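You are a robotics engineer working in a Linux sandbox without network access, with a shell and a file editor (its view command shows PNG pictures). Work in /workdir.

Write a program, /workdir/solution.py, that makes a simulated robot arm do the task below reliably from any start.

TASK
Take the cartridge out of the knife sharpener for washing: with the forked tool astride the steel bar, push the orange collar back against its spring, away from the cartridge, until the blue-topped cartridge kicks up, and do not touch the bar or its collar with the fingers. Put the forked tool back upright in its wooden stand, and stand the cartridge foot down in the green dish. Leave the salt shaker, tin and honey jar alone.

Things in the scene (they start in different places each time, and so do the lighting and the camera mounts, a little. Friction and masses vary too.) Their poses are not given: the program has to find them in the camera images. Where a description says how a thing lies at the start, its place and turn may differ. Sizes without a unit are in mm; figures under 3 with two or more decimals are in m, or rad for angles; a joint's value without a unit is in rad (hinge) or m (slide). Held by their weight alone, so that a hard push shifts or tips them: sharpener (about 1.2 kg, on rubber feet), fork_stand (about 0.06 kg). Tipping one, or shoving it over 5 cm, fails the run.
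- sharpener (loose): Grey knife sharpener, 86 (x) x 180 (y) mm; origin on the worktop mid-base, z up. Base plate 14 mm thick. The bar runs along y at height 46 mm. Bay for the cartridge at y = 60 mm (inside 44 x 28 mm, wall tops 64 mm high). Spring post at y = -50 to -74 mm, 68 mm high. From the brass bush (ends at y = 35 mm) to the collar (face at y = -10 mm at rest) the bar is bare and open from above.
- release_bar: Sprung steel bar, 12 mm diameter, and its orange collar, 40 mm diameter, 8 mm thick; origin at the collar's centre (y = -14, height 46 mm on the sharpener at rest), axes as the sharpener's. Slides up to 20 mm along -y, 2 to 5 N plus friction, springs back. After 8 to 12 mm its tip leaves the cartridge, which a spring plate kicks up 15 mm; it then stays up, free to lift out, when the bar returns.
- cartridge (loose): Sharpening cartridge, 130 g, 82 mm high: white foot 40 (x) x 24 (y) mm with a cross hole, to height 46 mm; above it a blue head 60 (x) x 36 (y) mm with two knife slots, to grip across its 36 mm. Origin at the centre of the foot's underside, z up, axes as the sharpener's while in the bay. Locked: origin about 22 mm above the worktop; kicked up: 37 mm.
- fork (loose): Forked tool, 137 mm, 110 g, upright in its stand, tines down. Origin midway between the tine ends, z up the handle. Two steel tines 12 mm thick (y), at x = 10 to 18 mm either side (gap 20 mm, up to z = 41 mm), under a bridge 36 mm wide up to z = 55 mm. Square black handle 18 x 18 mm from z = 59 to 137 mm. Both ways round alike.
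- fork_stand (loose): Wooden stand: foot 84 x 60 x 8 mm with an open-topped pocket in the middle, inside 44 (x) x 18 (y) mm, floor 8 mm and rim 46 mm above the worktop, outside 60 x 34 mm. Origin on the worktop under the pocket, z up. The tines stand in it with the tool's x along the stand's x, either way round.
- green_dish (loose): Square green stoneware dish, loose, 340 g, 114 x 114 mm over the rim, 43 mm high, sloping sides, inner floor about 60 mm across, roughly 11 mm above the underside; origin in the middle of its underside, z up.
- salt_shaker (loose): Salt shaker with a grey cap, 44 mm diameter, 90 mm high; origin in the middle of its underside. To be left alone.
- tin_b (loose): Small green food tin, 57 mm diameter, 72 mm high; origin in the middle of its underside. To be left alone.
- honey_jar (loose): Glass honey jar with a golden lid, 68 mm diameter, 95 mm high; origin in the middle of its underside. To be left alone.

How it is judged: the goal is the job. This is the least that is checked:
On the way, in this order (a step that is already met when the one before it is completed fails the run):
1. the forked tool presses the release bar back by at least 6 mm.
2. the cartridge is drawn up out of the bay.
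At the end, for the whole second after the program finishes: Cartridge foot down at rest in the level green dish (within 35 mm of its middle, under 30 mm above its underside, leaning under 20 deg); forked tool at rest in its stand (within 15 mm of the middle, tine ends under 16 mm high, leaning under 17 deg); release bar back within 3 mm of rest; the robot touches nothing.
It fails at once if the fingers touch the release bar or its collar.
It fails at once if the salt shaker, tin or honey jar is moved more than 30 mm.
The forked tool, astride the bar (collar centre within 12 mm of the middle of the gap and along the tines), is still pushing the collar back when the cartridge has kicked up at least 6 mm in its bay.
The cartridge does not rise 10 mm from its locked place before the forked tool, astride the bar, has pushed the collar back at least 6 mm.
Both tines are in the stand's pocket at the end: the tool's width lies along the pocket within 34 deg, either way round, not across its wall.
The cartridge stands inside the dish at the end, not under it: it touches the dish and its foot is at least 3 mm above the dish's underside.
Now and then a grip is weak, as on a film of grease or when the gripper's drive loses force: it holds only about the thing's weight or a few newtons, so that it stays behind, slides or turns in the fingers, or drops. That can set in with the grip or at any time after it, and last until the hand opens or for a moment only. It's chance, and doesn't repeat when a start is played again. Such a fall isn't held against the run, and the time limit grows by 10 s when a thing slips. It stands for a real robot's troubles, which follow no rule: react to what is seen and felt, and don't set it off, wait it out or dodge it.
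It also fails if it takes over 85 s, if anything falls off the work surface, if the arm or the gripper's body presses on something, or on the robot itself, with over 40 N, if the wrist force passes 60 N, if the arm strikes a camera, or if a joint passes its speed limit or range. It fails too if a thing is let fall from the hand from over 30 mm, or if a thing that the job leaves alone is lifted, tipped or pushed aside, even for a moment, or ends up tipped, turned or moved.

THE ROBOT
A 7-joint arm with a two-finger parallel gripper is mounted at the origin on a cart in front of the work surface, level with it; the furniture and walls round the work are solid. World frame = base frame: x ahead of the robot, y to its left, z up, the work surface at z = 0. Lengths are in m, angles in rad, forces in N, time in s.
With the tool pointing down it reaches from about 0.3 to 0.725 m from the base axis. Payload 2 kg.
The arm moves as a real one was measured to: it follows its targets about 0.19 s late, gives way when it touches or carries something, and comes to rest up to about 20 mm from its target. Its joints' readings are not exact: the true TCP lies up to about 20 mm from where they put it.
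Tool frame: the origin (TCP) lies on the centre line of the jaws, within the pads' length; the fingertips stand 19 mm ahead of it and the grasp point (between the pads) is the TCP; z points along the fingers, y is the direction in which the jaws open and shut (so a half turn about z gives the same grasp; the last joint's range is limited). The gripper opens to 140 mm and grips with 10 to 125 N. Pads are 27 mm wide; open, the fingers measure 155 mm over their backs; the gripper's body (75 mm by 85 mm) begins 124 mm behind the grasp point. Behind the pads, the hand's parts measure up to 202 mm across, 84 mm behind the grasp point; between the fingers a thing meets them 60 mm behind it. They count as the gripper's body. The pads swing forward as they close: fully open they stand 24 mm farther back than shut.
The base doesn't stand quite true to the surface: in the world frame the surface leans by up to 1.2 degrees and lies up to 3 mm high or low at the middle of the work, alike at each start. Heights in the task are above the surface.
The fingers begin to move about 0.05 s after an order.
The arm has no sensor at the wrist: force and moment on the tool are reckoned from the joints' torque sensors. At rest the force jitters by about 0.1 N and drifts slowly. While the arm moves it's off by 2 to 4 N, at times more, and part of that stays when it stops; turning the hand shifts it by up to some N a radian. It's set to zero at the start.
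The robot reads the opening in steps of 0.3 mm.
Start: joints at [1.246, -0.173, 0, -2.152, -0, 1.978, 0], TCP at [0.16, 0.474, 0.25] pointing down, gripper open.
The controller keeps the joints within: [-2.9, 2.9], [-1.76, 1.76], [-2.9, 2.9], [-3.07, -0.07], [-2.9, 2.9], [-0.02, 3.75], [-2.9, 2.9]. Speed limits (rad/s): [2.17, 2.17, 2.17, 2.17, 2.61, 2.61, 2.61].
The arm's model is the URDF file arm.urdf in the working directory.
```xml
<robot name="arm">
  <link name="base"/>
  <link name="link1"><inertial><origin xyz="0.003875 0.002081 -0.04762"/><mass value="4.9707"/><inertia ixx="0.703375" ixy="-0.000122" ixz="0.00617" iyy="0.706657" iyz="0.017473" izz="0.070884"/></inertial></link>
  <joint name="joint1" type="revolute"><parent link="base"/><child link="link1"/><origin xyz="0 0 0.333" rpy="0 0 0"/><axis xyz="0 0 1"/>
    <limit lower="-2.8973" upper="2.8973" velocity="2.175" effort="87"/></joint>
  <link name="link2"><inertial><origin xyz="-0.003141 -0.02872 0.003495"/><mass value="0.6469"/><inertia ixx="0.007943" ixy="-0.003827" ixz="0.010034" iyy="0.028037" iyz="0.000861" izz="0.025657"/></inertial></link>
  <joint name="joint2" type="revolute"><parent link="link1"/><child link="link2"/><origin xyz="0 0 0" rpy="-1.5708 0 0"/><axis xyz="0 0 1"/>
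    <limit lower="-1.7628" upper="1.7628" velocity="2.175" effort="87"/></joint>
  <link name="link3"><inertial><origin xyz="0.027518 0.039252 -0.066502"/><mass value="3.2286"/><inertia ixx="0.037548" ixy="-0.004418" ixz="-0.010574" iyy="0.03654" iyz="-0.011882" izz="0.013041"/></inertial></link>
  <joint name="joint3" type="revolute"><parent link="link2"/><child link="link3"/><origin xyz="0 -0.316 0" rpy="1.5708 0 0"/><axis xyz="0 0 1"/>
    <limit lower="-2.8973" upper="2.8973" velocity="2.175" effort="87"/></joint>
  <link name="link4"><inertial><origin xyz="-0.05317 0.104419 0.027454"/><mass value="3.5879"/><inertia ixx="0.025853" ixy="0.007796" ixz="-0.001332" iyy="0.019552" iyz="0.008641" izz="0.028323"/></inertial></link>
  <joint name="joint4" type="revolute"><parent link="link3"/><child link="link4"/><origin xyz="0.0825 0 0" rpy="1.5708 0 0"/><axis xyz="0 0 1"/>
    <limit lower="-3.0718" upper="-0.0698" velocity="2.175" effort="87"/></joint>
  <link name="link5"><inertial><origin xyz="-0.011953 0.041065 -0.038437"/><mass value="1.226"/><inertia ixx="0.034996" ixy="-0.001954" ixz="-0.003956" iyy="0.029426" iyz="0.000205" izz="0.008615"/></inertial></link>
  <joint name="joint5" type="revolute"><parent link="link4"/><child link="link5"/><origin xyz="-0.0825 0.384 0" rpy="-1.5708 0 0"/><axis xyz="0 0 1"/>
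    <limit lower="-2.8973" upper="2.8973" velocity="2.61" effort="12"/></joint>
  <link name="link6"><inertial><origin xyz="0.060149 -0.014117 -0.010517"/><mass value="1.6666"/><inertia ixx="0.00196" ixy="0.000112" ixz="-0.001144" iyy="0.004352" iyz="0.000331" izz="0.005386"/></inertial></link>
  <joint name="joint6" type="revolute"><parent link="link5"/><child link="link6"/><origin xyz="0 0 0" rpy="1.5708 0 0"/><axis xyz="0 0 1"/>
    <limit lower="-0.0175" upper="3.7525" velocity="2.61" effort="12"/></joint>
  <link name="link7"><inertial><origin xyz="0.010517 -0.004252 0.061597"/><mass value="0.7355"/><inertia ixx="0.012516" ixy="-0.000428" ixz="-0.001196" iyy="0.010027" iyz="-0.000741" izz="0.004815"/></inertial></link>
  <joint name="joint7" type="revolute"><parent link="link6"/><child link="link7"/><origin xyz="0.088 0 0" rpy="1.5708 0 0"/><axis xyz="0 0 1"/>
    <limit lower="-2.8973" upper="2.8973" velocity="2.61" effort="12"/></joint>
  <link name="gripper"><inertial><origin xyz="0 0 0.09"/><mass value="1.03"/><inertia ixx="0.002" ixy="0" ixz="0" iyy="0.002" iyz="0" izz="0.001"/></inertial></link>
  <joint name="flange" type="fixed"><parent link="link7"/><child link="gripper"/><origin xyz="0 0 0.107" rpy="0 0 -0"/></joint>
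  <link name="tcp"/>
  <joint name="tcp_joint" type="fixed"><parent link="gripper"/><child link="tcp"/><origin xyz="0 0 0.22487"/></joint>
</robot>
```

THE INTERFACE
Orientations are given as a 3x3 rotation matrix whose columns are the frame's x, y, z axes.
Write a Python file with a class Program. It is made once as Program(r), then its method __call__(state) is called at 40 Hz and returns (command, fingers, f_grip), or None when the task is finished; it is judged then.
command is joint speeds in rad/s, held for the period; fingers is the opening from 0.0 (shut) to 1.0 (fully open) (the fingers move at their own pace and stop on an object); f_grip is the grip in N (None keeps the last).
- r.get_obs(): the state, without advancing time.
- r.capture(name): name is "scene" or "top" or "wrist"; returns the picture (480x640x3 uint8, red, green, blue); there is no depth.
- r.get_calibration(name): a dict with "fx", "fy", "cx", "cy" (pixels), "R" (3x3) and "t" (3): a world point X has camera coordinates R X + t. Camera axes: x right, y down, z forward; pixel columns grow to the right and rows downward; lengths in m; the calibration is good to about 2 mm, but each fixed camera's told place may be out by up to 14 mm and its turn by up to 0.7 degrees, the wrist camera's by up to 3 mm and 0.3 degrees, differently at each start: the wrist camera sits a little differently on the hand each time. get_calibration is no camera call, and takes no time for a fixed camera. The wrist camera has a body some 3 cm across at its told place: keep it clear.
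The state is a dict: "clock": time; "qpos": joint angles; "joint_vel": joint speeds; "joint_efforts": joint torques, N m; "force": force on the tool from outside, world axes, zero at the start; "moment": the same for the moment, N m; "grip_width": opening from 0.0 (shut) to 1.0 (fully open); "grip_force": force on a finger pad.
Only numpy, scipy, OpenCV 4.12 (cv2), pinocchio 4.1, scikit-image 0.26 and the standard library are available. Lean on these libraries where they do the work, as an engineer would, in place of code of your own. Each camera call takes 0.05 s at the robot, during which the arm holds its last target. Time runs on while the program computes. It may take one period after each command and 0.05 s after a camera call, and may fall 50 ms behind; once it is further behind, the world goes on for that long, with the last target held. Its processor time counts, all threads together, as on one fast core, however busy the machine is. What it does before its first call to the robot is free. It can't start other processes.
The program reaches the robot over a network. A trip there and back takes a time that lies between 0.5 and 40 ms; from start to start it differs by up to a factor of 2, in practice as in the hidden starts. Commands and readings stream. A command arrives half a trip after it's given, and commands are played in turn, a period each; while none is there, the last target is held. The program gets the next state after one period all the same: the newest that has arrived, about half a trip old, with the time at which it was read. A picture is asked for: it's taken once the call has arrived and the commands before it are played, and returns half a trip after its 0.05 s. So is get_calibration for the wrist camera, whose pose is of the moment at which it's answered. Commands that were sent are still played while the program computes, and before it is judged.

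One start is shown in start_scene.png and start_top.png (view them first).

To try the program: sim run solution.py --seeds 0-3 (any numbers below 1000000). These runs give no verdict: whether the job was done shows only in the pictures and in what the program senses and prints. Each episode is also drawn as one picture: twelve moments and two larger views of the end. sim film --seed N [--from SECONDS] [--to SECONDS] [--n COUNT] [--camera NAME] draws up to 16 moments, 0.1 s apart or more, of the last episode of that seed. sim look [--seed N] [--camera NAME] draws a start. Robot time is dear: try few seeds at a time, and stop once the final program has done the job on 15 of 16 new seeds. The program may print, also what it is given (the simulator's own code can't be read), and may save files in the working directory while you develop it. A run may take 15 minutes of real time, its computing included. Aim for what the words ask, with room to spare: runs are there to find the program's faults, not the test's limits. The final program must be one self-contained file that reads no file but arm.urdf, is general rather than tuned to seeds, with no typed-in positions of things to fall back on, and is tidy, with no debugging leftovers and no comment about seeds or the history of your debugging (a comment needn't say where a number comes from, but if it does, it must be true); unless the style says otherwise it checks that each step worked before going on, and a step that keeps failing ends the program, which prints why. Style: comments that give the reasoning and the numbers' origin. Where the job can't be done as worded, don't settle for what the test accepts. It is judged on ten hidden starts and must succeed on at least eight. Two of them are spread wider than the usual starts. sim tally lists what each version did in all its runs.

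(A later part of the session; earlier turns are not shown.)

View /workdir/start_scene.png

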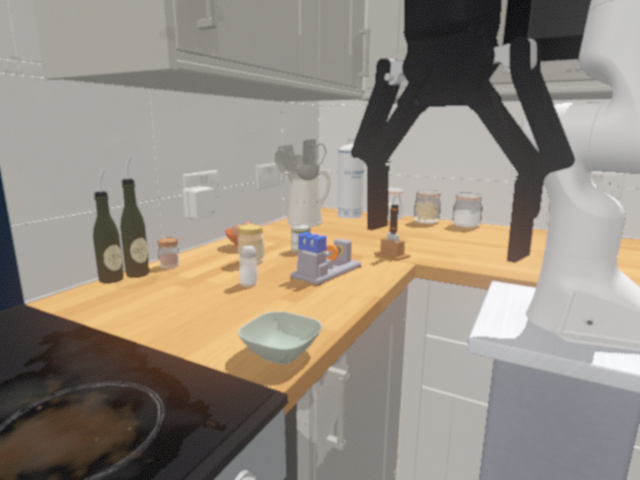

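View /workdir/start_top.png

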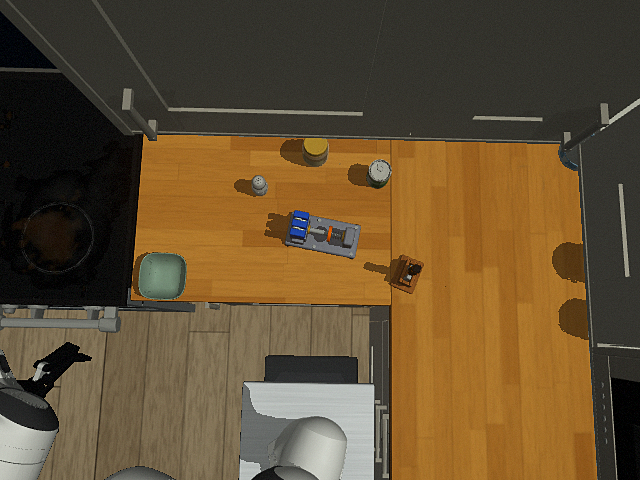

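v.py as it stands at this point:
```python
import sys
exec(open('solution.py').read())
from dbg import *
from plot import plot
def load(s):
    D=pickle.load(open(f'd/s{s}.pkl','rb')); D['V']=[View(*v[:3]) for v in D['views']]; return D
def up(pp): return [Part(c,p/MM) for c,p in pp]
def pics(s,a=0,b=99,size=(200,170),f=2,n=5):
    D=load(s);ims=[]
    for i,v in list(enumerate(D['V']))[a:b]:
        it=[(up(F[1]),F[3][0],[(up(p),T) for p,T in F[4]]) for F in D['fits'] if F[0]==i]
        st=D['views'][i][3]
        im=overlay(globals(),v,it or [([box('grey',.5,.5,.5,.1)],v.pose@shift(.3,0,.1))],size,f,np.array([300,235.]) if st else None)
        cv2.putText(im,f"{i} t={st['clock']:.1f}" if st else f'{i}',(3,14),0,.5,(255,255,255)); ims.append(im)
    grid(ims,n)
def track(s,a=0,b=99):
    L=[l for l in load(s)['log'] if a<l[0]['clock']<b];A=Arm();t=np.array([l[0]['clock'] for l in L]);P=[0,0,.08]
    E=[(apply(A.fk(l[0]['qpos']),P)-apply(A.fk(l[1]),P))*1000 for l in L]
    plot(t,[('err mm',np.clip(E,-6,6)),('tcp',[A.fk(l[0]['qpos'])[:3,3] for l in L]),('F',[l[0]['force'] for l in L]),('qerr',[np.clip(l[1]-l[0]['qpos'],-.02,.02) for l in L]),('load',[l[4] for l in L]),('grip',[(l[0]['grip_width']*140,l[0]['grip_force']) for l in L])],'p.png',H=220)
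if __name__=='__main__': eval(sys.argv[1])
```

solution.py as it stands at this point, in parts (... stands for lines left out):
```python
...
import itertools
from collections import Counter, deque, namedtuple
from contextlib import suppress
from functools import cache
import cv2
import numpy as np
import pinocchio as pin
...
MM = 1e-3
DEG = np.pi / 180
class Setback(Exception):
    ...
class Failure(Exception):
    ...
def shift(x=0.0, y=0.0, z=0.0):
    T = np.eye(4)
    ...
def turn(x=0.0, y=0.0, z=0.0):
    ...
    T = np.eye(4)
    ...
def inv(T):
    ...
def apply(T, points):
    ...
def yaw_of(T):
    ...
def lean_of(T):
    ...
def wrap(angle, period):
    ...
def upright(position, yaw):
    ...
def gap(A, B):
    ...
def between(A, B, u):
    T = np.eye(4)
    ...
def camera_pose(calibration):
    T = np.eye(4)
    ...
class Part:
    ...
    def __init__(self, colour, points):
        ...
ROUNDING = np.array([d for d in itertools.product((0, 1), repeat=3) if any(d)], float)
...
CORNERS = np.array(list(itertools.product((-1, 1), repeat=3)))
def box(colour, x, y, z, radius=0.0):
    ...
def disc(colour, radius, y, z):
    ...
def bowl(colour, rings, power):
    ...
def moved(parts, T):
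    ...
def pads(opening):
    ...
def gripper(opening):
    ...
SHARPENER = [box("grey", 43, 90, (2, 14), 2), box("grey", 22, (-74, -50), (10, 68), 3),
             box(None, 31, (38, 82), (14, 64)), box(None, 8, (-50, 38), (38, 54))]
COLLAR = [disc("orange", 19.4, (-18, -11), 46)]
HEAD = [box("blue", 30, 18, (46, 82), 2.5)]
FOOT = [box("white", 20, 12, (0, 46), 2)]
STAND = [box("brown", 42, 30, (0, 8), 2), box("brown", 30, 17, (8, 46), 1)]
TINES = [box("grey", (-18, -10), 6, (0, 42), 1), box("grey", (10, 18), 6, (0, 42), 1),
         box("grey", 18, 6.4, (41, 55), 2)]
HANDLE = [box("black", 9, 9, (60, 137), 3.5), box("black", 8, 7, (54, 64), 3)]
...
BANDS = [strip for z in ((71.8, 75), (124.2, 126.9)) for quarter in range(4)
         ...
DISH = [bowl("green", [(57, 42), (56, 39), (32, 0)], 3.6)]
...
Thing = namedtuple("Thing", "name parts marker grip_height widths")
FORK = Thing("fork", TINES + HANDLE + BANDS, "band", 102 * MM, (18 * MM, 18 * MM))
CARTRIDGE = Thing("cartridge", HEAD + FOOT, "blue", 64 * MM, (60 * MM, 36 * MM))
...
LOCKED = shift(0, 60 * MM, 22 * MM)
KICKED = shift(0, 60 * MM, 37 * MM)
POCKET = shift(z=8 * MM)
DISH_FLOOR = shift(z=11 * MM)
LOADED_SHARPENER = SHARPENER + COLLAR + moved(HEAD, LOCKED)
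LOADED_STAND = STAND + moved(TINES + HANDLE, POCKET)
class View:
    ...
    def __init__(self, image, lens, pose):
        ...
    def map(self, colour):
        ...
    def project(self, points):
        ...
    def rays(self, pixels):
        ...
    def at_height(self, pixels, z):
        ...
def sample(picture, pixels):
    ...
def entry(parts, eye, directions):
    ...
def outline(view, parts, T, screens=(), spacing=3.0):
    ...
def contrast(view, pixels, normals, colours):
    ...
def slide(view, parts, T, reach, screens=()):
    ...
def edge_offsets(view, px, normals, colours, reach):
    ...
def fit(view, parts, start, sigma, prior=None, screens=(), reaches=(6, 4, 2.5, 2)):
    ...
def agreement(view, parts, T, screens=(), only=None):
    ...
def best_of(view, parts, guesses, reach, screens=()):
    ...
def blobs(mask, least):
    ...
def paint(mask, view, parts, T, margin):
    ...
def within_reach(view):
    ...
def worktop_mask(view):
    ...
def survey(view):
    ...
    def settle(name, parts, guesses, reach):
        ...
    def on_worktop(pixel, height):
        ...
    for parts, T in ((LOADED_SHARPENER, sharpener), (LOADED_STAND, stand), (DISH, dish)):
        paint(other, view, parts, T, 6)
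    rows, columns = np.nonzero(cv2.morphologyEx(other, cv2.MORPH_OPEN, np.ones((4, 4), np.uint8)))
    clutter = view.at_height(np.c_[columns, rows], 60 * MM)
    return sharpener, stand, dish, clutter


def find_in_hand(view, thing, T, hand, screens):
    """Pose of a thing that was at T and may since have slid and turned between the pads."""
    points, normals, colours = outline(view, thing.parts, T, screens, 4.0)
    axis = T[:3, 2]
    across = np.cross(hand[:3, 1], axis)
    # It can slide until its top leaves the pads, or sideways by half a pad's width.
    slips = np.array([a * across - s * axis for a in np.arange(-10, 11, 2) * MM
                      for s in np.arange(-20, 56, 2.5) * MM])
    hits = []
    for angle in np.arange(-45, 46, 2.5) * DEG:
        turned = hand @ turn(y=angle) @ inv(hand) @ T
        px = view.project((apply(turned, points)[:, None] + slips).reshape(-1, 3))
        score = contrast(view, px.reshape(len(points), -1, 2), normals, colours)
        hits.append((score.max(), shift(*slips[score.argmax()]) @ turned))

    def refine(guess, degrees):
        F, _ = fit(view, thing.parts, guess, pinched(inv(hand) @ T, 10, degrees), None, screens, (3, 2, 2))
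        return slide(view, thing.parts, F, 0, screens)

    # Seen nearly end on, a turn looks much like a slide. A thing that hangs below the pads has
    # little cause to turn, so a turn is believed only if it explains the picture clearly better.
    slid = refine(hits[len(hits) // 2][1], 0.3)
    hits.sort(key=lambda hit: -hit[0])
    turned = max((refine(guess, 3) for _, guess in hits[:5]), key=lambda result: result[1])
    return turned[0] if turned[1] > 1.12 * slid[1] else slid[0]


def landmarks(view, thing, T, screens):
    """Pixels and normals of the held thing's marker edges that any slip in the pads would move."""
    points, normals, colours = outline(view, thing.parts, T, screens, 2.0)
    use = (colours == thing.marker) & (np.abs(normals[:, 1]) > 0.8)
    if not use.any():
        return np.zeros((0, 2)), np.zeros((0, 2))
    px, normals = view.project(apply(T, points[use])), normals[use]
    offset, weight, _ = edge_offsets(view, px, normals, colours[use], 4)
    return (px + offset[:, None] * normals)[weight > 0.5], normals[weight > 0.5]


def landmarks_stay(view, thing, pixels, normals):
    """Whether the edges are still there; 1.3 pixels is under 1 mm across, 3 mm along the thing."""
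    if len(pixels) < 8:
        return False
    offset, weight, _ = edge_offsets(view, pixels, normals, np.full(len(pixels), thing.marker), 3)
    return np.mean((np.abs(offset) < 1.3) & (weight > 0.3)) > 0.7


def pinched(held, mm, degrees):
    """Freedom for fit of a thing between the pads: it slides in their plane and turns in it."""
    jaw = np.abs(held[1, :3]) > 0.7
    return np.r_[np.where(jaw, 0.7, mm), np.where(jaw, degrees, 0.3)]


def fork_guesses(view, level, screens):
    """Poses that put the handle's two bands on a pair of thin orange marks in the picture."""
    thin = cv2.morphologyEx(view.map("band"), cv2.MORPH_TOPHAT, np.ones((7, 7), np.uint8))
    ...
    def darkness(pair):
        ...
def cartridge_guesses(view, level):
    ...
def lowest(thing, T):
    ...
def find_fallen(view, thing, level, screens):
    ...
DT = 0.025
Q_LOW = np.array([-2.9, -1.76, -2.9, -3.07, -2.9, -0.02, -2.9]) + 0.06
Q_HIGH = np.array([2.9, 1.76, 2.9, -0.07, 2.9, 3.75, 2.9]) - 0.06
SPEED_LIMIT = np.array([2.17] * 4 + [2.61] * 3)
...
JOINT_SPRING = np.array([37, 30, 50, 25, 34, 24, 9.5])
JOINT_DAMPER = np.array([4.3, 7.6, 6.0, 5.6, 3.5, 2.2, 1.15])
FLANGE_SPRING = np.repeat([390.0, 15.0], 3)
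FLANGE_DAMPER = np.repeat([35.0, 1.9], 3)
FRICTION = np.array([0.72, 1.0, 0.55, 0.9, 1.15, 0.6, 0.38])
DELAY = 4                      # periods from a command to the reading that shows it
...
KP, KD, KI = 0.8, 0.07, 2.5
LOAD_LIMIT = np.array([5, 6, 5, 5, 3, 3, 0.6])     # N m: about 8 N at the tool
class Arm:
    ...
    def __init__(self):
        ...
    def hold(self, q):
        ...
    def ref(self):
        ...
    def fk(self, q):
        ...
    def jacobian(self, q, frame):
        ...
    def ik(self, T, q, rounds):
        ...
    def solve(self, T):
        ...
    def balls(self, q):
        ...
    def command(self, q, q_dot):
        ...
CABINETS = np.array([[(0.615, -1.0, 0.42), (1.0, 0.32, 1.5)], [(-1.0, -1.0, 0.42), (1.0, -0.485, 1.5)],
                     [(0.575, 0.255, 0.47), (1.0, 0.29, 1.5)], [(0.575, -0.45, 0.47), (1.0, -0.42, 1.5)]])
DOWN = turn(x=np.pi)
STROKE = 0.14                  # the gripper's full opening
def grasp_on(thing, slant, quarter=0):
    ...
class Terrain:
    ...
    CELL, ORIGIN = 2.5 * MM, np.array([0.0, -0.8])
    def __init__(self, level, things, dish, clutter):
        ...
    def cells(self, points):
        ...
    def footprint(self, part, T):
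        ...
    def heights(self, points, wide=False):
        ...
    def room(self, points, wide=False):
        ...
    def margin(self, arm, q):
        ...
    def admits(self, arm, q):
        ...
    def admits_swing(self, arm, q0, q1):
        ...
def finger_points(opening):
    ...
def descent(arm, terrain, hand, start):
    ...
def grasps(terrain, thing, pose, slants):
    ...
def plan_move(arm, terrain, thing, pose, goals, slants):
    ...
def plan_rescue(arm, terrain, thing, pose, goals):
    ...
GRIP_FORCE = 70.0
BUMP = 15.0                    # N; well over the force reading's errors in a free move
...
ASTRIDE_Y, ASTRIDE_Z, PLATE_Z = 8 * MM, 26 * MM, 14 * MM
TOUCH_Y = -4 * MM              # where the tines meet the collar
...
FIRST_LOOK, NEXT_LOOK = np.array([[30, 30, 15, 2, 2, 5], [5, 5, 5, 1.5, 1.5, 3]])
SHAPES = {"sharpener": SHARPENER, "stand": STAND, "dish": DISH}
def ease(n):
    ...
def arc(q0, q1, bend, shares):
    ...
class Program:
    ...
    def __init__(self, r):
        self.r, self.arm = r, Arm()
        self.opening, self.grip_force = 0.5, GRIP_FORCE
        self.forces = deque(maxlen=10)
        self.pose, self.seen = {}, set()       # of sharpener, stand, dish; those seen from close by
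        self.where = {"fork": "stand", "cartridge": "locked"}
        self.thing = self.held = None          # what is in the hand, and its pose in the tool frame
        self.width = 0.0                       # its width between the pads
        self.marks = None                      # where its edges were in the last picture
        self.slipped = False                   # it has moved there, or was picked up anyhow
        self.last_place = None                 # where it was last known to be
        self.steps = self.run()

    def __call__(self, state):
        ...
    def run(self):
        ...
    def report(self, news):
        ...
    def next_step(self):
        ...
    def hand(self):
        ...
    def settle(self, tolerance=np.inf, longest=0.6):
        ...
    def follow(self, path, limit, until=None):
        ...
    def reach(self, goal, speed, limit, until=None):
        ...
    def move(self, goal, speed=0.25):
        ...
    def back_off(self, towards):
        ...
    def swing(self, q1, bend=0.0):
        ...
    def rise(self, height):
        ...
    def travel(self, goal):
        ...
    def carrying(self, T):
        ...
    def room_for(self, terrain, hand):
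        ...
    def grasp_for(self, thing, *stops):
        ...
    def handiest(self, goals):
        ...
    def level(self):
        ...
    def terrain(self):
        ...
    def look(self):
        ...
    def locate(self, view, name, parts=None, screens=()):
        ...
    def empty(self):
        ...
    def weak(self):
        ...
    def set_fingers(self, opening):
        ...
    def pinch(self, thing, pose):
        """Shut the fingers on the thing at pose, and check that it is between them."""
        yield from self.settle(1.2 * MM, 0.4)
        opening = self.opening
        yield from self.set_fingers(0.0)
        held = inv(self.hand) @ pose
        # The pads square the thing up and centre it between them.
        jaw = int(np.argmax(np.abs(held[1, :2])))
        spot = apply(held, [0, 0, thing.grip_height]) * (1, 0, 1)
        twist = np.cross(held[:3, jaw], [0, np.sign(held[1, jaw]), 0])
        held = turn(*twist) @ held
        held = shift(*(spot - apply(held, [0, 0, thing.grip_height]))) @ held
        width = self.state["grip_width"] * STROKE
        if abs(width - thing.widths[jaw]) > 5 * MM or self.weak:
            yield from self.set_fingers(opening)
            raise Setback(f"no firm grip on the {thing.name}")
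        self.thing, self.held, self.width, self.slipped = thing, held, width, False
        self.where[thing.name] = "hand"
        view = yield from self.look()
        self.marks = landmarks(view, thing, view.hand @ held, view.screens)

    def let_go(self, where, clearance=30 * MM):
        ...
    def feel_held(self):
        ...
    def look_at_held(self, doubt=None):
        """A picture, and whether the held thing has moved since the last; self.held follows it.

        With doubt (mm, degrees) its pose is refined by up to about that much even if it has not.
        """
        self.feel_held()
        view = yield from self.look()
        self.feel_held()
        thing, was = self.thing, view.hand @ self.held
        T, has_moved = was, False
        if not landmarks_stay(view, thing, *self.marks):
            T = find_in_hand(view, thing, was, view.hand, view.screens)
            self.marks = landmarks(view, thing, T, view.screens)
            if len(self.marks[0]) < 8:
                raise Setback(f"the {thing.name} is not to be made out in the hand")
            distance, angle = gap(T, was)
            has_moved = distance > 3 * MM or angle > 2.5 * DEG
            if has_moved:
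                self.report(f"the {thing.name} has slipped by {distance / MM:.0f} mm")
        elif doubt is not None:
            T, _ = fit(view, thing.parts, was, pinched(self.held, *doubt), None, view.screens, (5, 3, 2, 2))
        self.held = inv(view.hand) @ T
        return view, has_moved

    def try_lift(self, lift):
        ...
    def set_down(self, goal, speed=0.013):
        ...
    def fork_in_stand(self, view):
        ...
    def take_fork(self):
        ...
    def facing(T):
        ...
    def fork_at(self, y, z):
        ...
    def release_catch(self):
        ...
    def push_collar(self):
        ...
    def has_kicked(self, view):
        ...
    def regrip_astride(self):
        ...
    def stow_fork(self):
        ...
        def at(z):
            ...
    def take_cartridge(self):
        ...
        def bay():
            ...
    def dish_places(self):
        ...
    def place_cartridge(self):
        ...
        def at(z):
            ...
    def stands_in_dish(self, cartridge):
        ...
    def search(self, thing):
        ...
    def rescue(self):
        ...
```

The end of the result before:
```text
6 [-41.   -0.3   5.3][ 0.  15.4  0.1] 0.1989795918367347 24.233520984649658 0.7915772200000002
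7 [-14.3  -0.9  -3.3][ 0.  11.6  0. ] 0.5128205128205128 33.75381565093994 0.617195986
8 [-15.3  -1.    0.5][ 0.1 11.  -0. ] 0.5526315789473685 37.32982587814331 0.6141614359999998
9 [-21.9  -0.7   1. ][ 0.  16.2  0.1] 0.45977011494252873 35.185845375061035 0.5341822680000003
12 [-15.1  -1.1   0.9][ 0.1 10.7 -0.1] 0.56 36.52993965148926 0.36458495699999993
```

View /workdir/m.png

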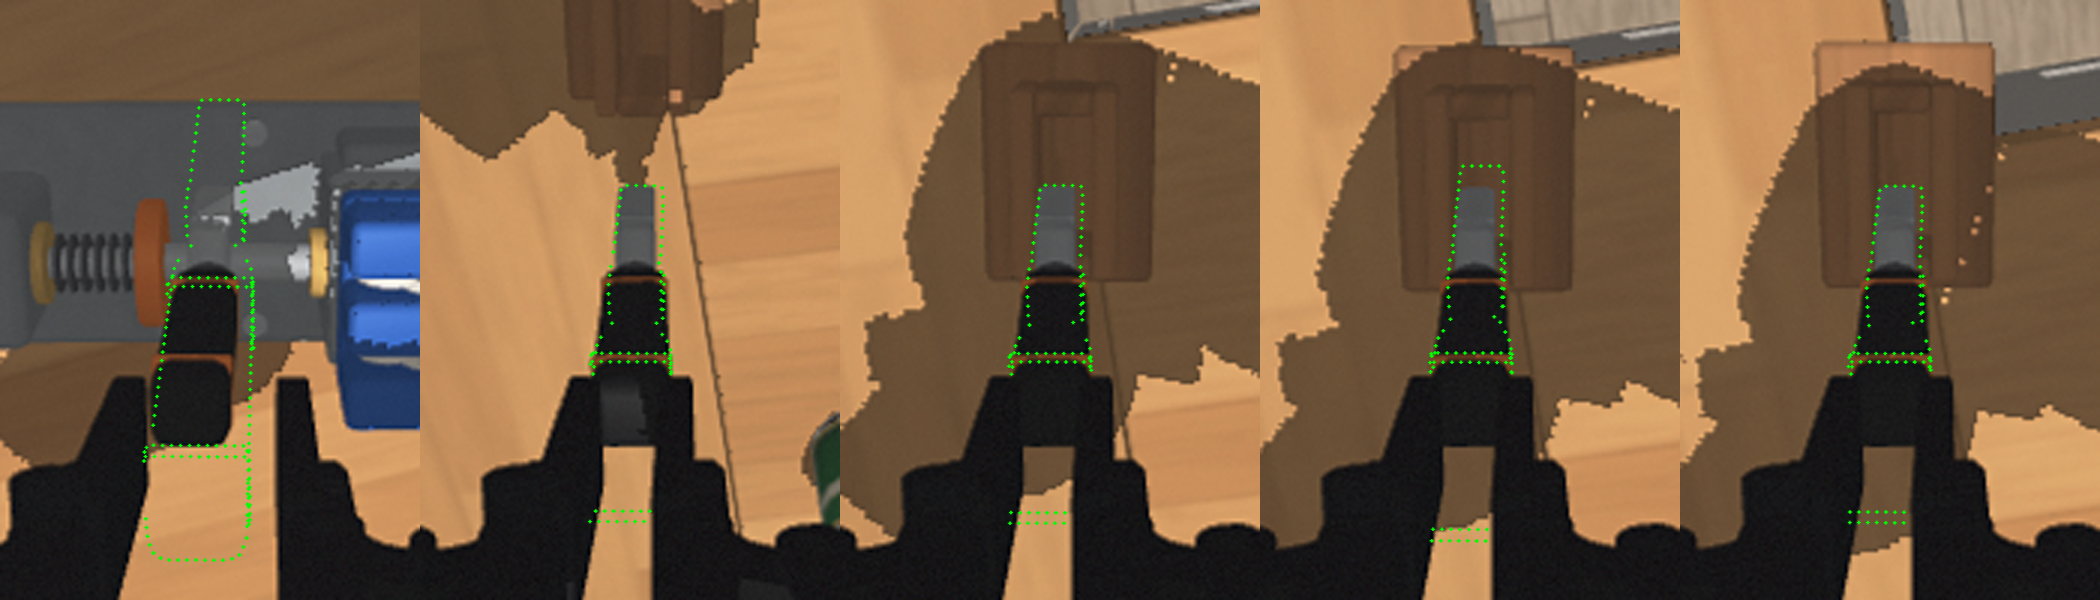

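```bash
cd /workdir && cat > t.py <<'E'
from v import *
from scipy.spatial.transform import Rotation as Ro
import time
f=lambda x:str(np.round(x[:3,3]*1000,1))+str(np.round(Ro.from_matrix(x[:3,:3]).as_euler('ZYX',degrees=True),1))
D=load(18)
F=[F for F in D['fits'] if F[0]==5 and len(F[1])==len(FORK.parts)][0]
held=inv(D['views'][5][4])@F[3][0]
ims=[]
for i in (7,8):
    v=D['V'][i];hand=D['views'][i][4];sc=[(gripper(D['views'][i][3]['grip_width']),hand)]
    for s in (0,20,35,40,45,50,55,60):
        g=hand@held@shift(z=-s*MM);g,_=slide(v,FORK.parts,g,0,sc)
        T,sh=fit(v,FORK.parts,g,pinched(held,10,1),None,sc,(5,3,2,2))
        print(i,s,f(inv(hand@held)@T),round(sh,2),slide(v,FORK.parts,T,0,sc)[1],len(outline(v,FORK.parts,T,sc,5.)[0]))
        if s in(45,55): ims.append(overlay(globals(),v,[(FORK.parts,T,sc)],(140,200),3,np.array([300,235.])))
grid(ims,4)
E
python3 t.py
```

View /workdir/m.png

```text
7 0 [-3.4 -0.8  5.5][0.  0.2 0.1] 0.35 25.51668882369995 54
7 20 [ -1.9  -1.1 -20.1][0.  0.2 0.1] 0.17 14.69431459903717 55
7 35 [ -4.6  -1.3 -31.6][0.  0.9 0.1] 0.33 23.414161205291748 67
7 40 [ -2.   -1.6 -47.9][ 0.1 -0.3  0.1] 0.57 34.850802421569824 63
7 45 [ -2.1  -1.7 -47.8][ 0.1 -0.3  0.1] 0.59 35.202407360076904 63
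7 50 [ -1.8  -1.7 -48.8][ 0.1 -0.2  0.1] 0.57 33.91731262207031 63
7 55 [ -1.7  -1.7 -49.3][ 0.1 -0.1  0.1] 0.58 35.36373710632324 65
7 60 [ -1.6  -1.7 -49.9][ 0.1 -0.1  0.1] 0.57 35.699666023254395 64
8 0 [-6.6 -0.5 10.6][ 0.   0.7 -0. ] 0.39 20.68852424621582 47
8 20 [ -5.2  -1.1 -20.9][0.  0.2 0.1] 0.25 18.650336980819702 69
8 35 [ -6.2  -1.2 -27. ][0.1 0.9 0.1] 0.33 24.226574420928955 69
8 40 [ -3.2  -1.6 -42.6][ 0.1 -0.6  0.1] 0.65 38.17186450958252 68
8 45 [ -2.4  -1.6 -44.9][ 0.1 -0.7  0.1] 0.63 38.39295959472656 68
8 50 [ -2.   -1.7 -46.4][ 0.1 -0.6  0.1] 0.61 34.559346199035645 63
8 55 [ -1.7  -1.7 -47.4][ 0.1 -0.5  0.1] 0.6 35.431758880615234 63
8 60 [ -1.9  -1.7 -46.8][ 0.1 -0.5  0.1] 0.62 35.103416442871094 63
```

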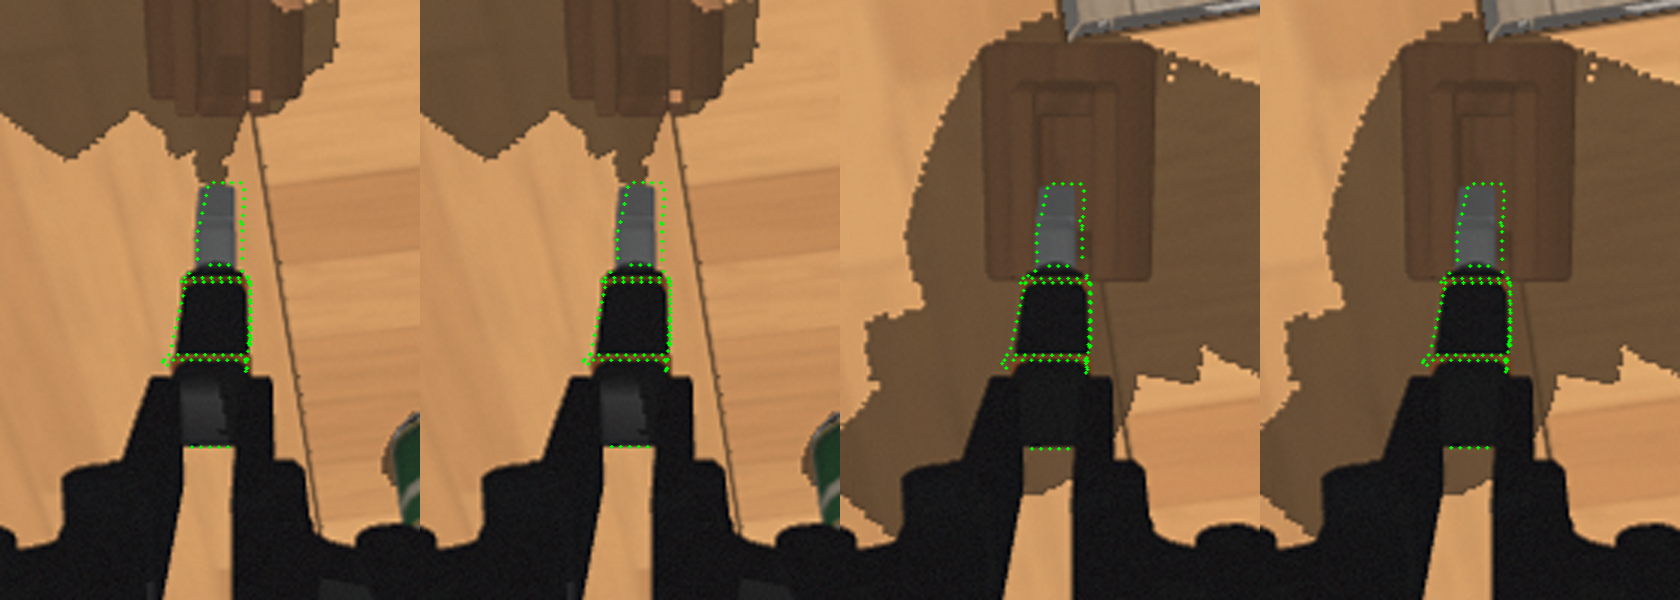

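```bash
cd /workdir && python3 - <<'E'
s=open('find.py').read()
a=s.index('def find_in_hand');b=s.index('def landmarks(')
new='''def find_in_hand(view, thing, T, hand, screens):
    """Pose of a thing that was gripped at T and may since have slid and turned between the pads."""
    axis = T[:3, 2]
    across = np.cross(hand[:3, 1], axis)
    # It can slide until its top leaves the pads, or sideways by half a pad's width. What the pads
    # hide of it changes on the way, so the slide is searched in stages of 17.5 mm.
    slips = np.array([a * across + s * axis for a in np.arange(-10, 11, 2) * MM
                      for s in np.arange(-7.5, 8, 2.5) * MM])
    hits = []
    for stage in np.arange(-17.5, 55, 17.5) * MM:
        slid = T @ shift(z=-stage)
        points, normals, colours = outline(view, thing.parts, slid, screens, 4.0)
        if len(points) == 0:
            continue
        for angle in range(-45, 46, 3):
            turned = hand @ turn(y=angle * DEG) @ inv(hand) @ slid
            px = view.project((apply(turned, points)[:, None] + slips).reshape(-1, 3))
            score = contrast(view, px.reshape(len(points), -1, 2), normals, colours)
            guess = shift(*slips[score.argmax()]) @ turned
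            hits.append((score.max() * opaque(view, thing, guess), angle, guess))
    hits.sort(key=lambda hit: -hit[0])

    def refine(guesses, degrees):
        freedom = pinched(inv(hand) @ T, 10, degrees, 1.0)
        poses = [fit(view, thing.parts, guess, freedom, None, screens, (4, 3, 2))[0] for guess in guesses]
        return max(((slide(view, thing.parts, F, 0, screens)[1] * opaque(view, thing, F), F) for F in poses),
                   key=lambda result: result[0], default=(0.0, T))

    # Seen nearly end on, a turn looks much like a slide. A thing that hangs below the pads has
    # little cause to turn, so a turn is believed only if it explains the picture clearly better.
    straight = refine([guess for _, angle, guess in hits if angle == 0][:3], 0.3)
    turned = refine([guess for _, _, guess in hits[:4]], 3)
    return turned[1] if turned[0] > 1.12 * straight[0] else straight[1]


def opaque(view, thing, T):
    """Share of the thing's gripped end that looks black or blue, as it should, not like background."""
    top = max(p.high[2] for p in thing.parts)
    px = view.project(apply(T, np.outer(np.linspace(top - 35 * MM, top, 15), (0, 0, 1))))[None]
    return np.maximum(sample(view.map("black"), px), sample(view.map("blue"), px)).mean()


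'''
s=s[:a]+new+s[b:]
s=s.replace('''def pinched(held, mm, degrees):
    """Freedom for fit of a thing between the pads: it slides in their plane and turns in it."""
    jaw = np.abs(held[1, :3]) > 0.7
    return np.r_[np.where(jaw, 0.7, mm), np.where(jaw, degrees, 0.3)]''','''def pinched(held, mm, degrees, rocking=0.3):
    """Freedom for fit of a thing between the pads: it slides and turns mainly in their plane."""
    jaw = np.abs(held[1, :3]) > 0.7
    return np.r_[np.where(jaw, 0.7, mm), np.where(jaw, degrees, rocking)]''')
open('find.py','w').write(s)
s=open('task.py').read()
s=s.replace('''        self.width = 0.0                       # its width between the pads
''','''        self.gripped = None                    # that pose when the fingers shut on it
        self.width = 0.0                       # its width between the pads
''')
s=s.replace('''        self.thing, self.held, self.width, self.slipped = thing, held, width, False
''','''        self.thing, self.width, self.slipped = thing, width, False
        self.held = self.gripped = held
''')
s=s.replace("T = find_in_hand(view, thing, was, view.hand, view.screens)","T = find_in_hand(view, thing, view.hand @ self.gripped, view.hand, view.screens)")
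open('task.py','w').write(s)
E
cat head.py vis.py find.py arm.py plan.py task.py > solution.py
cat > t.py <<'E'
from v import *
from scipy.spatial.transform import Rotation as Ro
import time
f=lambda x:str(np.round(x[:3,3]*1000,1))+str(np.round(Ro.from_matrix(x[:3,:3]).as_euler('ZYX',degrees=True),1))
np.set_printoptions(suppress=True)
for s in (18,15,16,11,10,19,17):
  D=load(s);anchor={}
  for F in D['fits']:
    if F[3][1]!=0 or len(F[1]) not in (len(FORK.parts),2): continue
    th=FORK if len(F[1])>2 else CARTRIDGE;i=F[0];v=D['V'][i];hand=D['views'][i][4]
    sc=[(gripper(D['views'][i][3]['grip_width']),hand)]
    held=anchor.setdefault(th.name,inv(hand)@F[2])
    t=time.process_time();T=find_in_hand(v,th,hand@held,hand,sc)
    print(s,i,th.name,'log',f(inv(hand@held)@F[3][0]),'new',f(inv(hand@held)@T),round(agreement(v,th.parts,T,sc),2),round(float(opaque(v,th,T)),2),round(time.process_time()-t,2))
E
python3 t.py
```

```text
18 3 fork log [-0.  0. -0.][ 0.  0. -0.] new [-0.4  0.2  0.8][-0.1 -0.3  0. ] 0.89 0.92 0.49
18 4 fork log [0.1 0.1 0.5][-0.  -0.4 -0. ] new [-0.3  0.1  0.5][-0.1 -0.2 -0.1] 0.88 0.92 0.49
18 5 fork log [0.1 0.1 0.5][-0.  -0.4 -0. ] new [-0.4  0.1  0.7][-0.3 -0.2  0. ] 0.78 0.92 0.49
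18 6 fork log [-41.   -0.1   5.5][-0. 15.  0.] new [ -2.5  -1.4 -47.9][ 0.1 -0.1  1.8] 0.58 0.92 0.55
18 7 fork log [-10.1  -1.2 -11.2][ 0.  -4.2  0.1] new [ -1.4  -1.6 -50.3][ 0.7 -0.1  0.1] 0.61 0.75 0.48
18 8 fork log [-10.1  -1.2 -11.2][ 0.  -4.2  0.1] new [ -2.1  -2.2 -48.3][ 1.  -0.1 -0.2] 0.65 0.92 0.47
18 9 fork log [-10.1  -1.2 -11.2][ 0.  -4.2  0.1] new [ -2.1  -2.  -47.8][ 1.  -0.2 -0.1] 0.62 0.93 0.49
18 10 fork log [-10.1  -1.4 -11.2][ 0.1 -4.2 -0.1] new [ -2.3  -2.1 -47.8][ 1.  -0.2 -0.3] 0.63 0.92 0.46
18 11 fork log [-10.1  -1.4 -11.2][ 0.1 -4.2 -0.1] new [ -2.3  -2.1 -47.7][ 1.  -0.2 -0.3] 0.64 0.91 0.48
18 12 fork log [-10.1  -1.4 -11.2][ 0.1 -4.2 -0.1] new [ -2.2  -2.1 -47.7][ 1.1 -0.2 -0.2] 0.62 0.91 0.45
18 13 fork log [-10.   -1.6 -11.2][ 0.2 -4.2 -0.2] new [ -2.3  -2.1 -47.7][ 1.  -0.2 -0.2] 0.63 0.91 0.47
18 14 fork log [-10.   -1.6 -11.2][ 0.2 -4.2 -0.2] new [ -2.3  -2.2 -47.6][ 1.  -0.2 -0.3] 0.64 0.91 0.45
18 15 fork log [-10.   -1.6 -11.2][ 0.2 -4.2 -0.2] new [ -4.7  -1.7 -44.3][ 0.8  0.  -0.4] 0.74 0.91 0.46
18 16 fork log [-10.1  -1.7 -11.1][ 0.3 -4.2 -0.3] new [ -2.4  -2.1 -47.4][ 1.1 -0.2 -0.3] 0.62 0.91 0.45
18 17 fork log [-10.1  -1.7 -11.1][ 0.3 -4.2 -0.3] new [ -2.4  -2.1 -47.6][ 1.  -0.2 -0.2] 0.65 0.91 0.47
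18 18 fork log [-10.1  -1.7 -11.1][ 0.3 -4.2 -0.3] new [ -4.7  -1.7 -44.1][ 0.8 -0.  -0.4] 0.7 0.91 0.44
15 3 fork log [-0.  0.  0.][0. 0. 0.] new [-2.1 -0.1  2.2][ 0.2 -0.2 -0.1] 0.91 0.72 0.47
15 4 fork log [-1.  -0.2  0.4][ 0.  -0.3 -0.1] new [-1.8 -0.1  1.7][ 0.1 -0.2 -0.1] 0.88 0.7 0.47
15 5 fork log [-1.  -0.2  0.4][ 0.  -0.3 -0.1] new [-1.8 -0.2  1.1][-0.  -0.1 -0.1] 0.7 0.7 0.46
15 6 fork log [ -2.9  -0.4 -18.5][-0.  -0.2 -0. ] new [ -3.   -0.2 -19.3][0.  0.  0.1] 0.63 0.68 0.45
15 7 fork log [ -2.8  -0.7 -18.6][-0.  -0.3 -0.2] new [ -2.9  -0.7 -19. ][-0.  -0.1 -0.3] 0.8 0.58 0.46
15 8 fork log [ -2.8  -0.7 -18.6][-0.  -0.3 -0.2] new [ -2.9  -0.7 -19. ][ 0.1 -0.1 -0.3] 0.82 0.63 0.47
15 9 fork log [ -2.8  -0.7 -18.6][-0.  -0.3 -0.2] new [ -3.3  -0.7 -18.7][ 0.2 -0.  -0.3] 0.82 0.67 0.51
15 13 fork log [ 0.1 -0.  -0. ][-0. -0. -0.] new [-0.9 -0.3  1.1][-0.  -0.3 -0.2] 0.85 0.73 0.46
15 14 fork log [-0.  -0.2  0.3][-0.  -0.5 -0. ] new [ 0.  -0.3 -0.9][-0.2 -0.2 -0.2] 0.84 0.71 0.46
15 15 fork log [-0.  -0.2  0.3][-0.  -0.5 -0. ] new [-1.1 -0.2  5. ][-0.2 -1.4 -0.5] 0.68 0.7 0.52
15 16 fork log [-0.  -0.2  0.3][-0.  -0.5 -0. ] new [-1.1  0.1  3.5][-0. -1. -0.] 0.56 0.74 0.56
15 17 fork log [-0.  -0.2  0.3][-0.  -0.5 -0. ] new [-1.2  0.   4.4][ 0.  -1.2 -0. ] 0.6 0.77 0.47
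15 18 fork log [-0.  -0.2  0.3][-0.  -0.5 -0. ] new [-1.2  0.2  4.1][-0.1 -1.1 -0.2] 0.7 0.75 0.47
15 19 fork log [-0.  -0.2  0.3][-0.  -0.5 -0. ] new [-1.2  0.1  4.4][ 0.  -1.2 -0. ] 0.62 0.75 0.62
15 20 fork log [ 0.2 -0.3  0.5][-0.  -0.7 -0.1] new [ 0.4 -0.3 -1.4][-0.2 -0.2 -0. ] 0.9 0.68 0.46
15 21 fork log [ 0.2 -0.3  0.5][-0.  -0.7 -0.1] new [-0.6 -0.2  4.9][ 0.  -1.6 -0.5] 0.84 0.71 0.55
15 22 fork log [ 0.2 -0.3  0.5][-0.  -0.7 -0.1] new [-1.2 -0.2  1.1][-0.1 -0.2 -0.2] 0.81 0.75 0.53
15 26 cartridge log [-0.  0.  0.][ 0.  0. -0.] new [-49.6  -0.1   9.8][-0.  45.3 -0. ] 0.45 0.9 0.24
15 27 cartridge log [-0.  0.  0.][-0.  0.  0.] new [-48.6  -0.2   8.3][ 0.1 45.   0. ] 0.55 0.89 0.24
15 28 cartridge log [0. 0. 0.][-0.  0.  0.] new [-1.4 -0.4  0.8][-0.  -0.  -0.2] 0.75 0.76 0.28
15 29 cartridge log [0. 0. 0.][-0.  0.  0.] new [-49.   -0.1   9.1][ 0.3 45.1  0.1] 0.55 0.91 0.25
16 3 fork log [ 0. -0.  0.][ 0.  0. -0.] new [-1.  -0.5 -1.6][ 0.  -0.  -0.1] 0.88 0.4 0.68
16 4 fork log [-1.1 -0.4 -0.8][-0.  -0.3 -0.1] new [-1.  -0.5 -1.8][-0.3  0.  -0.2] 0.88 0.41 0.49
16 5 fork log [-1.1 -0.4 -0.8][-0.  -0.3 -0.1] new [-2.  -0.3 -0.3][-0.2 -0.  -0. ] 0.76 0.64 0.49
16 6 fork log [-1.1 -0.4 -0.8][-0.  -0.3 -0.1] new [-2.  -0.2 -0.5][-0.4 -0.   0.1] 0.63 0.66 0.54
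16 7 fork log [-1.1 -0.4 -0.8][-0.  -0.3 -0.1] new [-1.9 -0.1 -0.6][-0.   0.   0.3] 0.51 0.7 0.68
16 8 fork log [-1.1 -0.4 -0.8][-0.  -0.3 -0.1] new [-2.1 -0.1 -0.4][-0.4  0.   0.1] 0.65 0.67 0.49
16 9 fork log [-1.1 -0.4 -0.8][-0.  -0.3 -0.1] new [-1.8 -0.2 -0.7][-0.   0.   0.2] 0.52 0.68 0.48
16 10 fork log [-1.  -0.5 -0.8][-0.1 -0.3 -0.1] new [-0.7 -0.4 -2.2][-0.4  0.  -0.1] 0.84 0.43 0.49
16 11 fork log [-1.  -0.5 -0.8][-0.1 -0.3 -0.1] new [-0.9 -0.5 -1.8][-0.3  0.  -0.1] 0.88 0.41 0.5
16 12 fork log [-1.  -0.5 -0.8][-0.1 -0.3 -0.1] new [-2.2 -0.4 -0. ][-0.1 -0.  -0. ] 0.72 0.38 0.5
16 16 cartridge log [0. 0. 0.][-0.  0.  0.] new [-49.   -0.    8.9][ 0.3 44.7  0.4] 0.47 0.81 0.25
16 17 cartridge log [ -6.7   0.2 -37.9][-0.1 -0.  -0.1] new [ -6.5  -0.1 -38.3][-0.4 -0.  -0.2] 0.67 0.69 0.24
16 18 cartridge log [ -6.7   0.2 -37.9][-0.1 -0.  -0.1] new [ -5.3  -0.1 -40.7][-0.3 -0.  -0.2] 0.68 0.75 0.24
16 19 cartridge log [ -6.7   0.2 -37.9][-0.1 -0.  -0.1] new [ -5.7  -0.2 -39.9][-0.4 -0.  -0.2] 0.68 0.79 0.24
11 3 fork log [ 0. -0. -0.][0. 0. 0.] new [0.6 0.4 0.1][-0.2 -0.2  0.3] 0.9 0.9 0.48
11 4 fork log [0.6 0.4 0.5][-0.  -0.3  0. ] new [0.5 0.4 0.2][-0.3 -0.2  0.1] 0.91 0.9 0.48
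11 5 fork log [0.6 0.4 0.5][-0.  -0.3  0. ] new [ 0.8  0.  -0.3][-0.4 -0.1  0.1] 0.75 0.91 0.49
11 6 fork log [0.6 0.4 0.5][-0.  -0.3  0. ] new [0.1 0.1 0.9][-0.1 -0.2  0.2] 0.57 0.9 0.48
11 7 fork log [0.6 0.4 0.5][-0.  -0.3  0. ] new [0.4 0.1 0.4][-0.1 -0.1  0.2] 0.61 0.9 0.47
11 9 fork log [-0.3  0.   2.1][ 0.  -0.2  0. ] new [-0.4  0.   1.5][ 0. -0.  0.] 0.6 0.9 0.47
11 10 fork log [-0.3  0.   2.1][ 0.  -0.2  0. ] new [-0.7  0.2  2.2][-0.1 -0.   0.1] 0.73 0.9 0.47
11 11 fork log [-0.3  0.   2.1][ 0.  -0.2  0. ] new [-0.4  0.1  1.6][ 0.1 -0.   0. ] 0.59 0.9 0.47
11 12 fork log [-0.1  0.1  2.1][-0.  -0.3 -0.1] new [-0.1  0.   1.6][-0.2 -0.2 -0.2] 0.92 0.9 0.47
11 13 fork log [-0.1  0.1  2.1][-0.  -0.3 -0.1] new [0.  0.2 1.3][-0.1 -0.1  0. ] 0.9 0.9 0.47
11 14 fork log [-0.1  0.1  2.1][-0.  -0.3 -0.1] new [-0.4  0.2  1.5][-0.1  0.  -0. ] 0.83 0.9 0.46
11 18 cartridge log [0. 0. 0.][-0.  0. -0.] new [-2.3 -0.2  2.8][ 0.3  0.  -0.3] 0.74 0.88 0.26
11 19 cartridge log [-0.  0.  0.][-0.  0.  0.] new [-2.3 -0.7  2.9][ 0.5  0.  -0.6] 0.83 0.88 0.25
11 20 cartridge log [-0. -0.  0.][0. 0. 0.] new [-46.3  -0.1   8. ][ 0.3 41.4  0.1] 0.43 0.93 0.25
11 21 cartridge log [ 0. -0.  0.][ 0.  0. -0.] new [-2.4 -0.3  3.1][ 0.4  0.  -0.3] 0.75 0.88 0.25
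10 3 fork log [ 0.  0. -0.][-0.  0.  0.] new [ 2.  -0.5 -1.4][ 0.2 -0.  -0.2] 0.79 0.9 0.46
10 6 fork log [ 0.5 -0.   0.4][-0.  -0.1 -0. ] new [ 2.5 -0.  -2.3][ 0.2 -0.   0. ] 0.94 0.9 0.46
10 7 fork log [ 1.6 -0.   0.5][ 0.  -0.4 -0.1] new [ 2.2 -0.2 -1.3][ 0.1 -0.1 -0.2] 0.91 0.9 0.46
10 8 fork log [ 1.6 -0.   0.5][ 0.  -0.4 -0.1] new [ 2.  -0.  -1.4][-0.1 -0.  -0.3] 0.63 0.9 0.59
10 9 fork log [ 1.6 -0.   0.5][ 0.  -0.4 -0.1] new [-6.6 -0.4 29.6][ 0.3 -4.5 -0.1] 0.34 0.91 0.53
10 10 fork log [ 1.6 -0.   0.5][ 0.  -0.4 -0.1] new [-1.2  0.1  9.4][ 0.1 -1.5 -0.3] 0.54 0.91 0.49
10 11 fork log [ 1.6 -0.   0.5][ 0.  -0.4 -0.1] new [ 1.9  0.2 -1.6][-0.1  0.  -0.1] 0.7 0.9 0.47
10 12 fork log [ 1.6 -0.   0.5][ 0.  -0.4 -0.1] new [-2.5  0.1 14.1][-0.  -2.2 -0.9] 0.54 0.9 0.5
10 13 fork log [1.8 0.1 0.4][ 0.  -0.4 -0.1] new [ 2.9 -0.1 -2.9][ 0.2 -0.1 -0.2] 0.85 0.89 0.48
10 14 fork log [1.8 0.1 0.4][ 0.  -0.4 -0.1] new [ 2.8 -0.2 -2.8][ 0.2 -0.  -0.3] 0.84 0.9 0.48
10 15 fork log [1.8 0.1 0.4][ 0.  -0.4 -0.1] new [-0.2  0.1  7.3][-0.1 -1.4 -0.4] 0.79 0.91 0.47
10 19 cartridge log [0. 0. 0.][ 0.  0. -0.] new [-2.1 -0.2  2.7][ 0.4  0.  -0.4] 0.77 0.83 0.25
10 20 cartridge log [ 0.  0. -0.][ 0.  0. -0.] new [-52.8  -0.6  16.6][-0.3 45.4 -0.7] 0.59 0.93 0.25
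10 21 cartridge log [ 0.  0. -0.][ 0.  0. -0.] new [-1.1 -0.8  0.5][ 0.1 -0.1 -0.7] 0.91 0.84 0.26
10 22 cartridge log [-0.  0.  0.][-0.  0. -0.] new [-1.6 -0.7  1.8][ 0.4 -0.2 -0.6] 0.84 0.83 0.26
19 3 fork log [0. 0. 0.][0. 0. 0.] new [-0.3 -0.9 -1.2][-0.   0.1  0.4] 0.7 0.84 0.51
19 4 fork log [-0.3 -1.  -0.5][-0.  -0.3  0.1] new [ 0.2 -1.  -1.6][-0.2  0.   0.3] 0.77 0.84 0.51
19 5 fork log [-0.3 -1.  -0.5][-0.  -0.3  0.1] new [ 0.1 -1.  -1.6][-0.3  0.1  0.4] 0.65 0.91 0.51
19 6 fork log [-0.3 -1.  -0.5][-0.  -0.3  0.1] new [-0.2 -0.5 -1.4][-0.5  0.1  0.7] 0.49 0.91 0.5
19 7 fork log [-0.3 -1.  -0.5][-0.  -0.3  0.1] new [-0.2 -0.2 -1.4][0.1 0.1 1.1] 0.4 0.9 0.52
19 8 fork log [-0.3 -1.  -0.5][-0.  -0.3  0.1] new [-0.4 -0.3 -1.2][-0.   0.1  0.7] 0.5 0.9 0.51
19 9 fork log [-0.3 -1.  -0.5][-0.  -0.3  0.1] new [-0.1 -0.3 -1.5][-0.2  0.1  0.9] 0.46 0.9 0.51
19 10 fork log [-0.  -1.1 -0.6][-0.1 -0.3  0.1] new [ 0.2 -1.  -1.7][-0.4 -0.   0.3] 0.76 0.84 0.51
19 11 fork log [-0.  -1.1 -0.6][-0.1 -0.3  0.1] new [ 0.2 -1.  -1.7][-0.2  0.   0.3] 0.79 0.84 0.52
19 12 fork log [-0.  -1.1 -0.6][-0.1 -0.3  0.1] new [-0.4 -0.7 -1.2][-0.2  0.1  0.6] 0.6 0.84 0.51
19 16 cartridge log [-0.  0.  0.][-0.  0. -0.] new [-51.5  -0.1  13.3][ 0.3 46.2  0.1] 0.44 0.93 0.25
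19 17 cartridge log [0. 0. 0.][-0.  0.  0.] new [-50.5  -0.4  11.9][ 0.3 45.8  0. ] 0.54 0.93 0.25
19 18 cartridge log [0. 0. 0.][ 0.  0. -0.] new [-51.7  -0.3  13.7][ 0.2 46.4  0. ] 0.49 0.93 0.24
19 19 cartridge log [-0.  0. -0.][ 0.  0. -0.] new [-47.   -0.2   6.1][ 0.3 44.3  0. ] 0.51 0.92 0.25
17 3 fork log [ 0.  0. -0.][-0.  0. -0.] new [ 0.6 -0.  -1.2][-0.  -0.1 -0.1] 0.94 0.86 0.47
17 4 fork log [ 0.3 -0.  -0.2][-0.  -0.2 -0.1] new [ 0.9 -0.2 -1.9][-0.1 -0.  -0.2] 0.83 0.86 0.49
17 5 fork log [ 0.3 -0.  -0.2][-0.  -0.2 -0.1] new [ 1.3  0.1 -3.1][-0.3  0.1  0.1] 0.7 0.87 0.49
17 6 fork log [ 0.3 -0.  -0.2][-0.  -0.2 -0.1] new [-2.4  0.   8.7][-0.1 -1.3 -0.5] 0.51 0.84 0.49
17 7 fork log [ 0.3 -0.  -0.2][-0.  -0.2 -0.1] new [ 0.7 -0.  -2.1][-0.   0.1  0. ] 0.56 0.84 0.52
17 8 fork log [ 0.3 -0.  -0.2][-0.  -0.2 -0.1] new [ 0.1  0.2 -0.8][-0.2  0.1  0. ] 0.67 0.84 0.49
17 9 fork log [ 0.3 -0.  -0.2][-0.  -0.2 -0.1] new [ 0.7  0.  -2.1][0.  0.1 0. ] 0.54 0.84 0.48
17 10 fork log [ 0.7 -0.  -0.4][-0.  -0.3 -0.1] new [ 1.5 -0.2 -2.8][-0.2 -0.1 -0.1] 0.91 0.86 0.48
17 11 fork log [ 0.7 -0.  -0.4][-0.  -0.3 -0.1] new [ 0.8 -0.1 -1.6][-0.1 -0.1 -0.2] 0.86 0.86 0.48
17 12 fork log [ 0.7 -0.  -0.4][-0.  -0.3 -0.1] new [ 0.2 -0.1 -0.9][-0.3  0.  -0.1] 0.8 0.86 0.48
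17 16 cartridge log [-0.  0.  0.][-0.  0.  0.] new [-50.7  -0.1  11.8][ 0.3 46.   0.2] 0.44 0.93 0.25
17 17 cartridge log [ 0. -0.  0.][-0.  0.  0.] new [-49.   -0.2   9. ][ 0.3 45.3  0.3] 0.5 0.93 0.25
17 21 cartridge log [-33.1  -0.2   9.4][90.2  0.1 35.9] new [11.4  0.  12.4][ 0.1 -2.7 -0.1] 0.33 0.97 0.28
17 22 cartridge log [-33.1  -0.2   9.4][90.2  0.1 35.9] new [-34.5  -0.1  38.7][ 0.4 30.4  0.2] 0.32 1.0 0.29
17 23 cartridge log [-33.1  -0.2   9.4][90.2  0.1 35.9] new [10.1  0.   9. ][ 0.1 -0.  -0. ] 0.21 0.99 0.28
```

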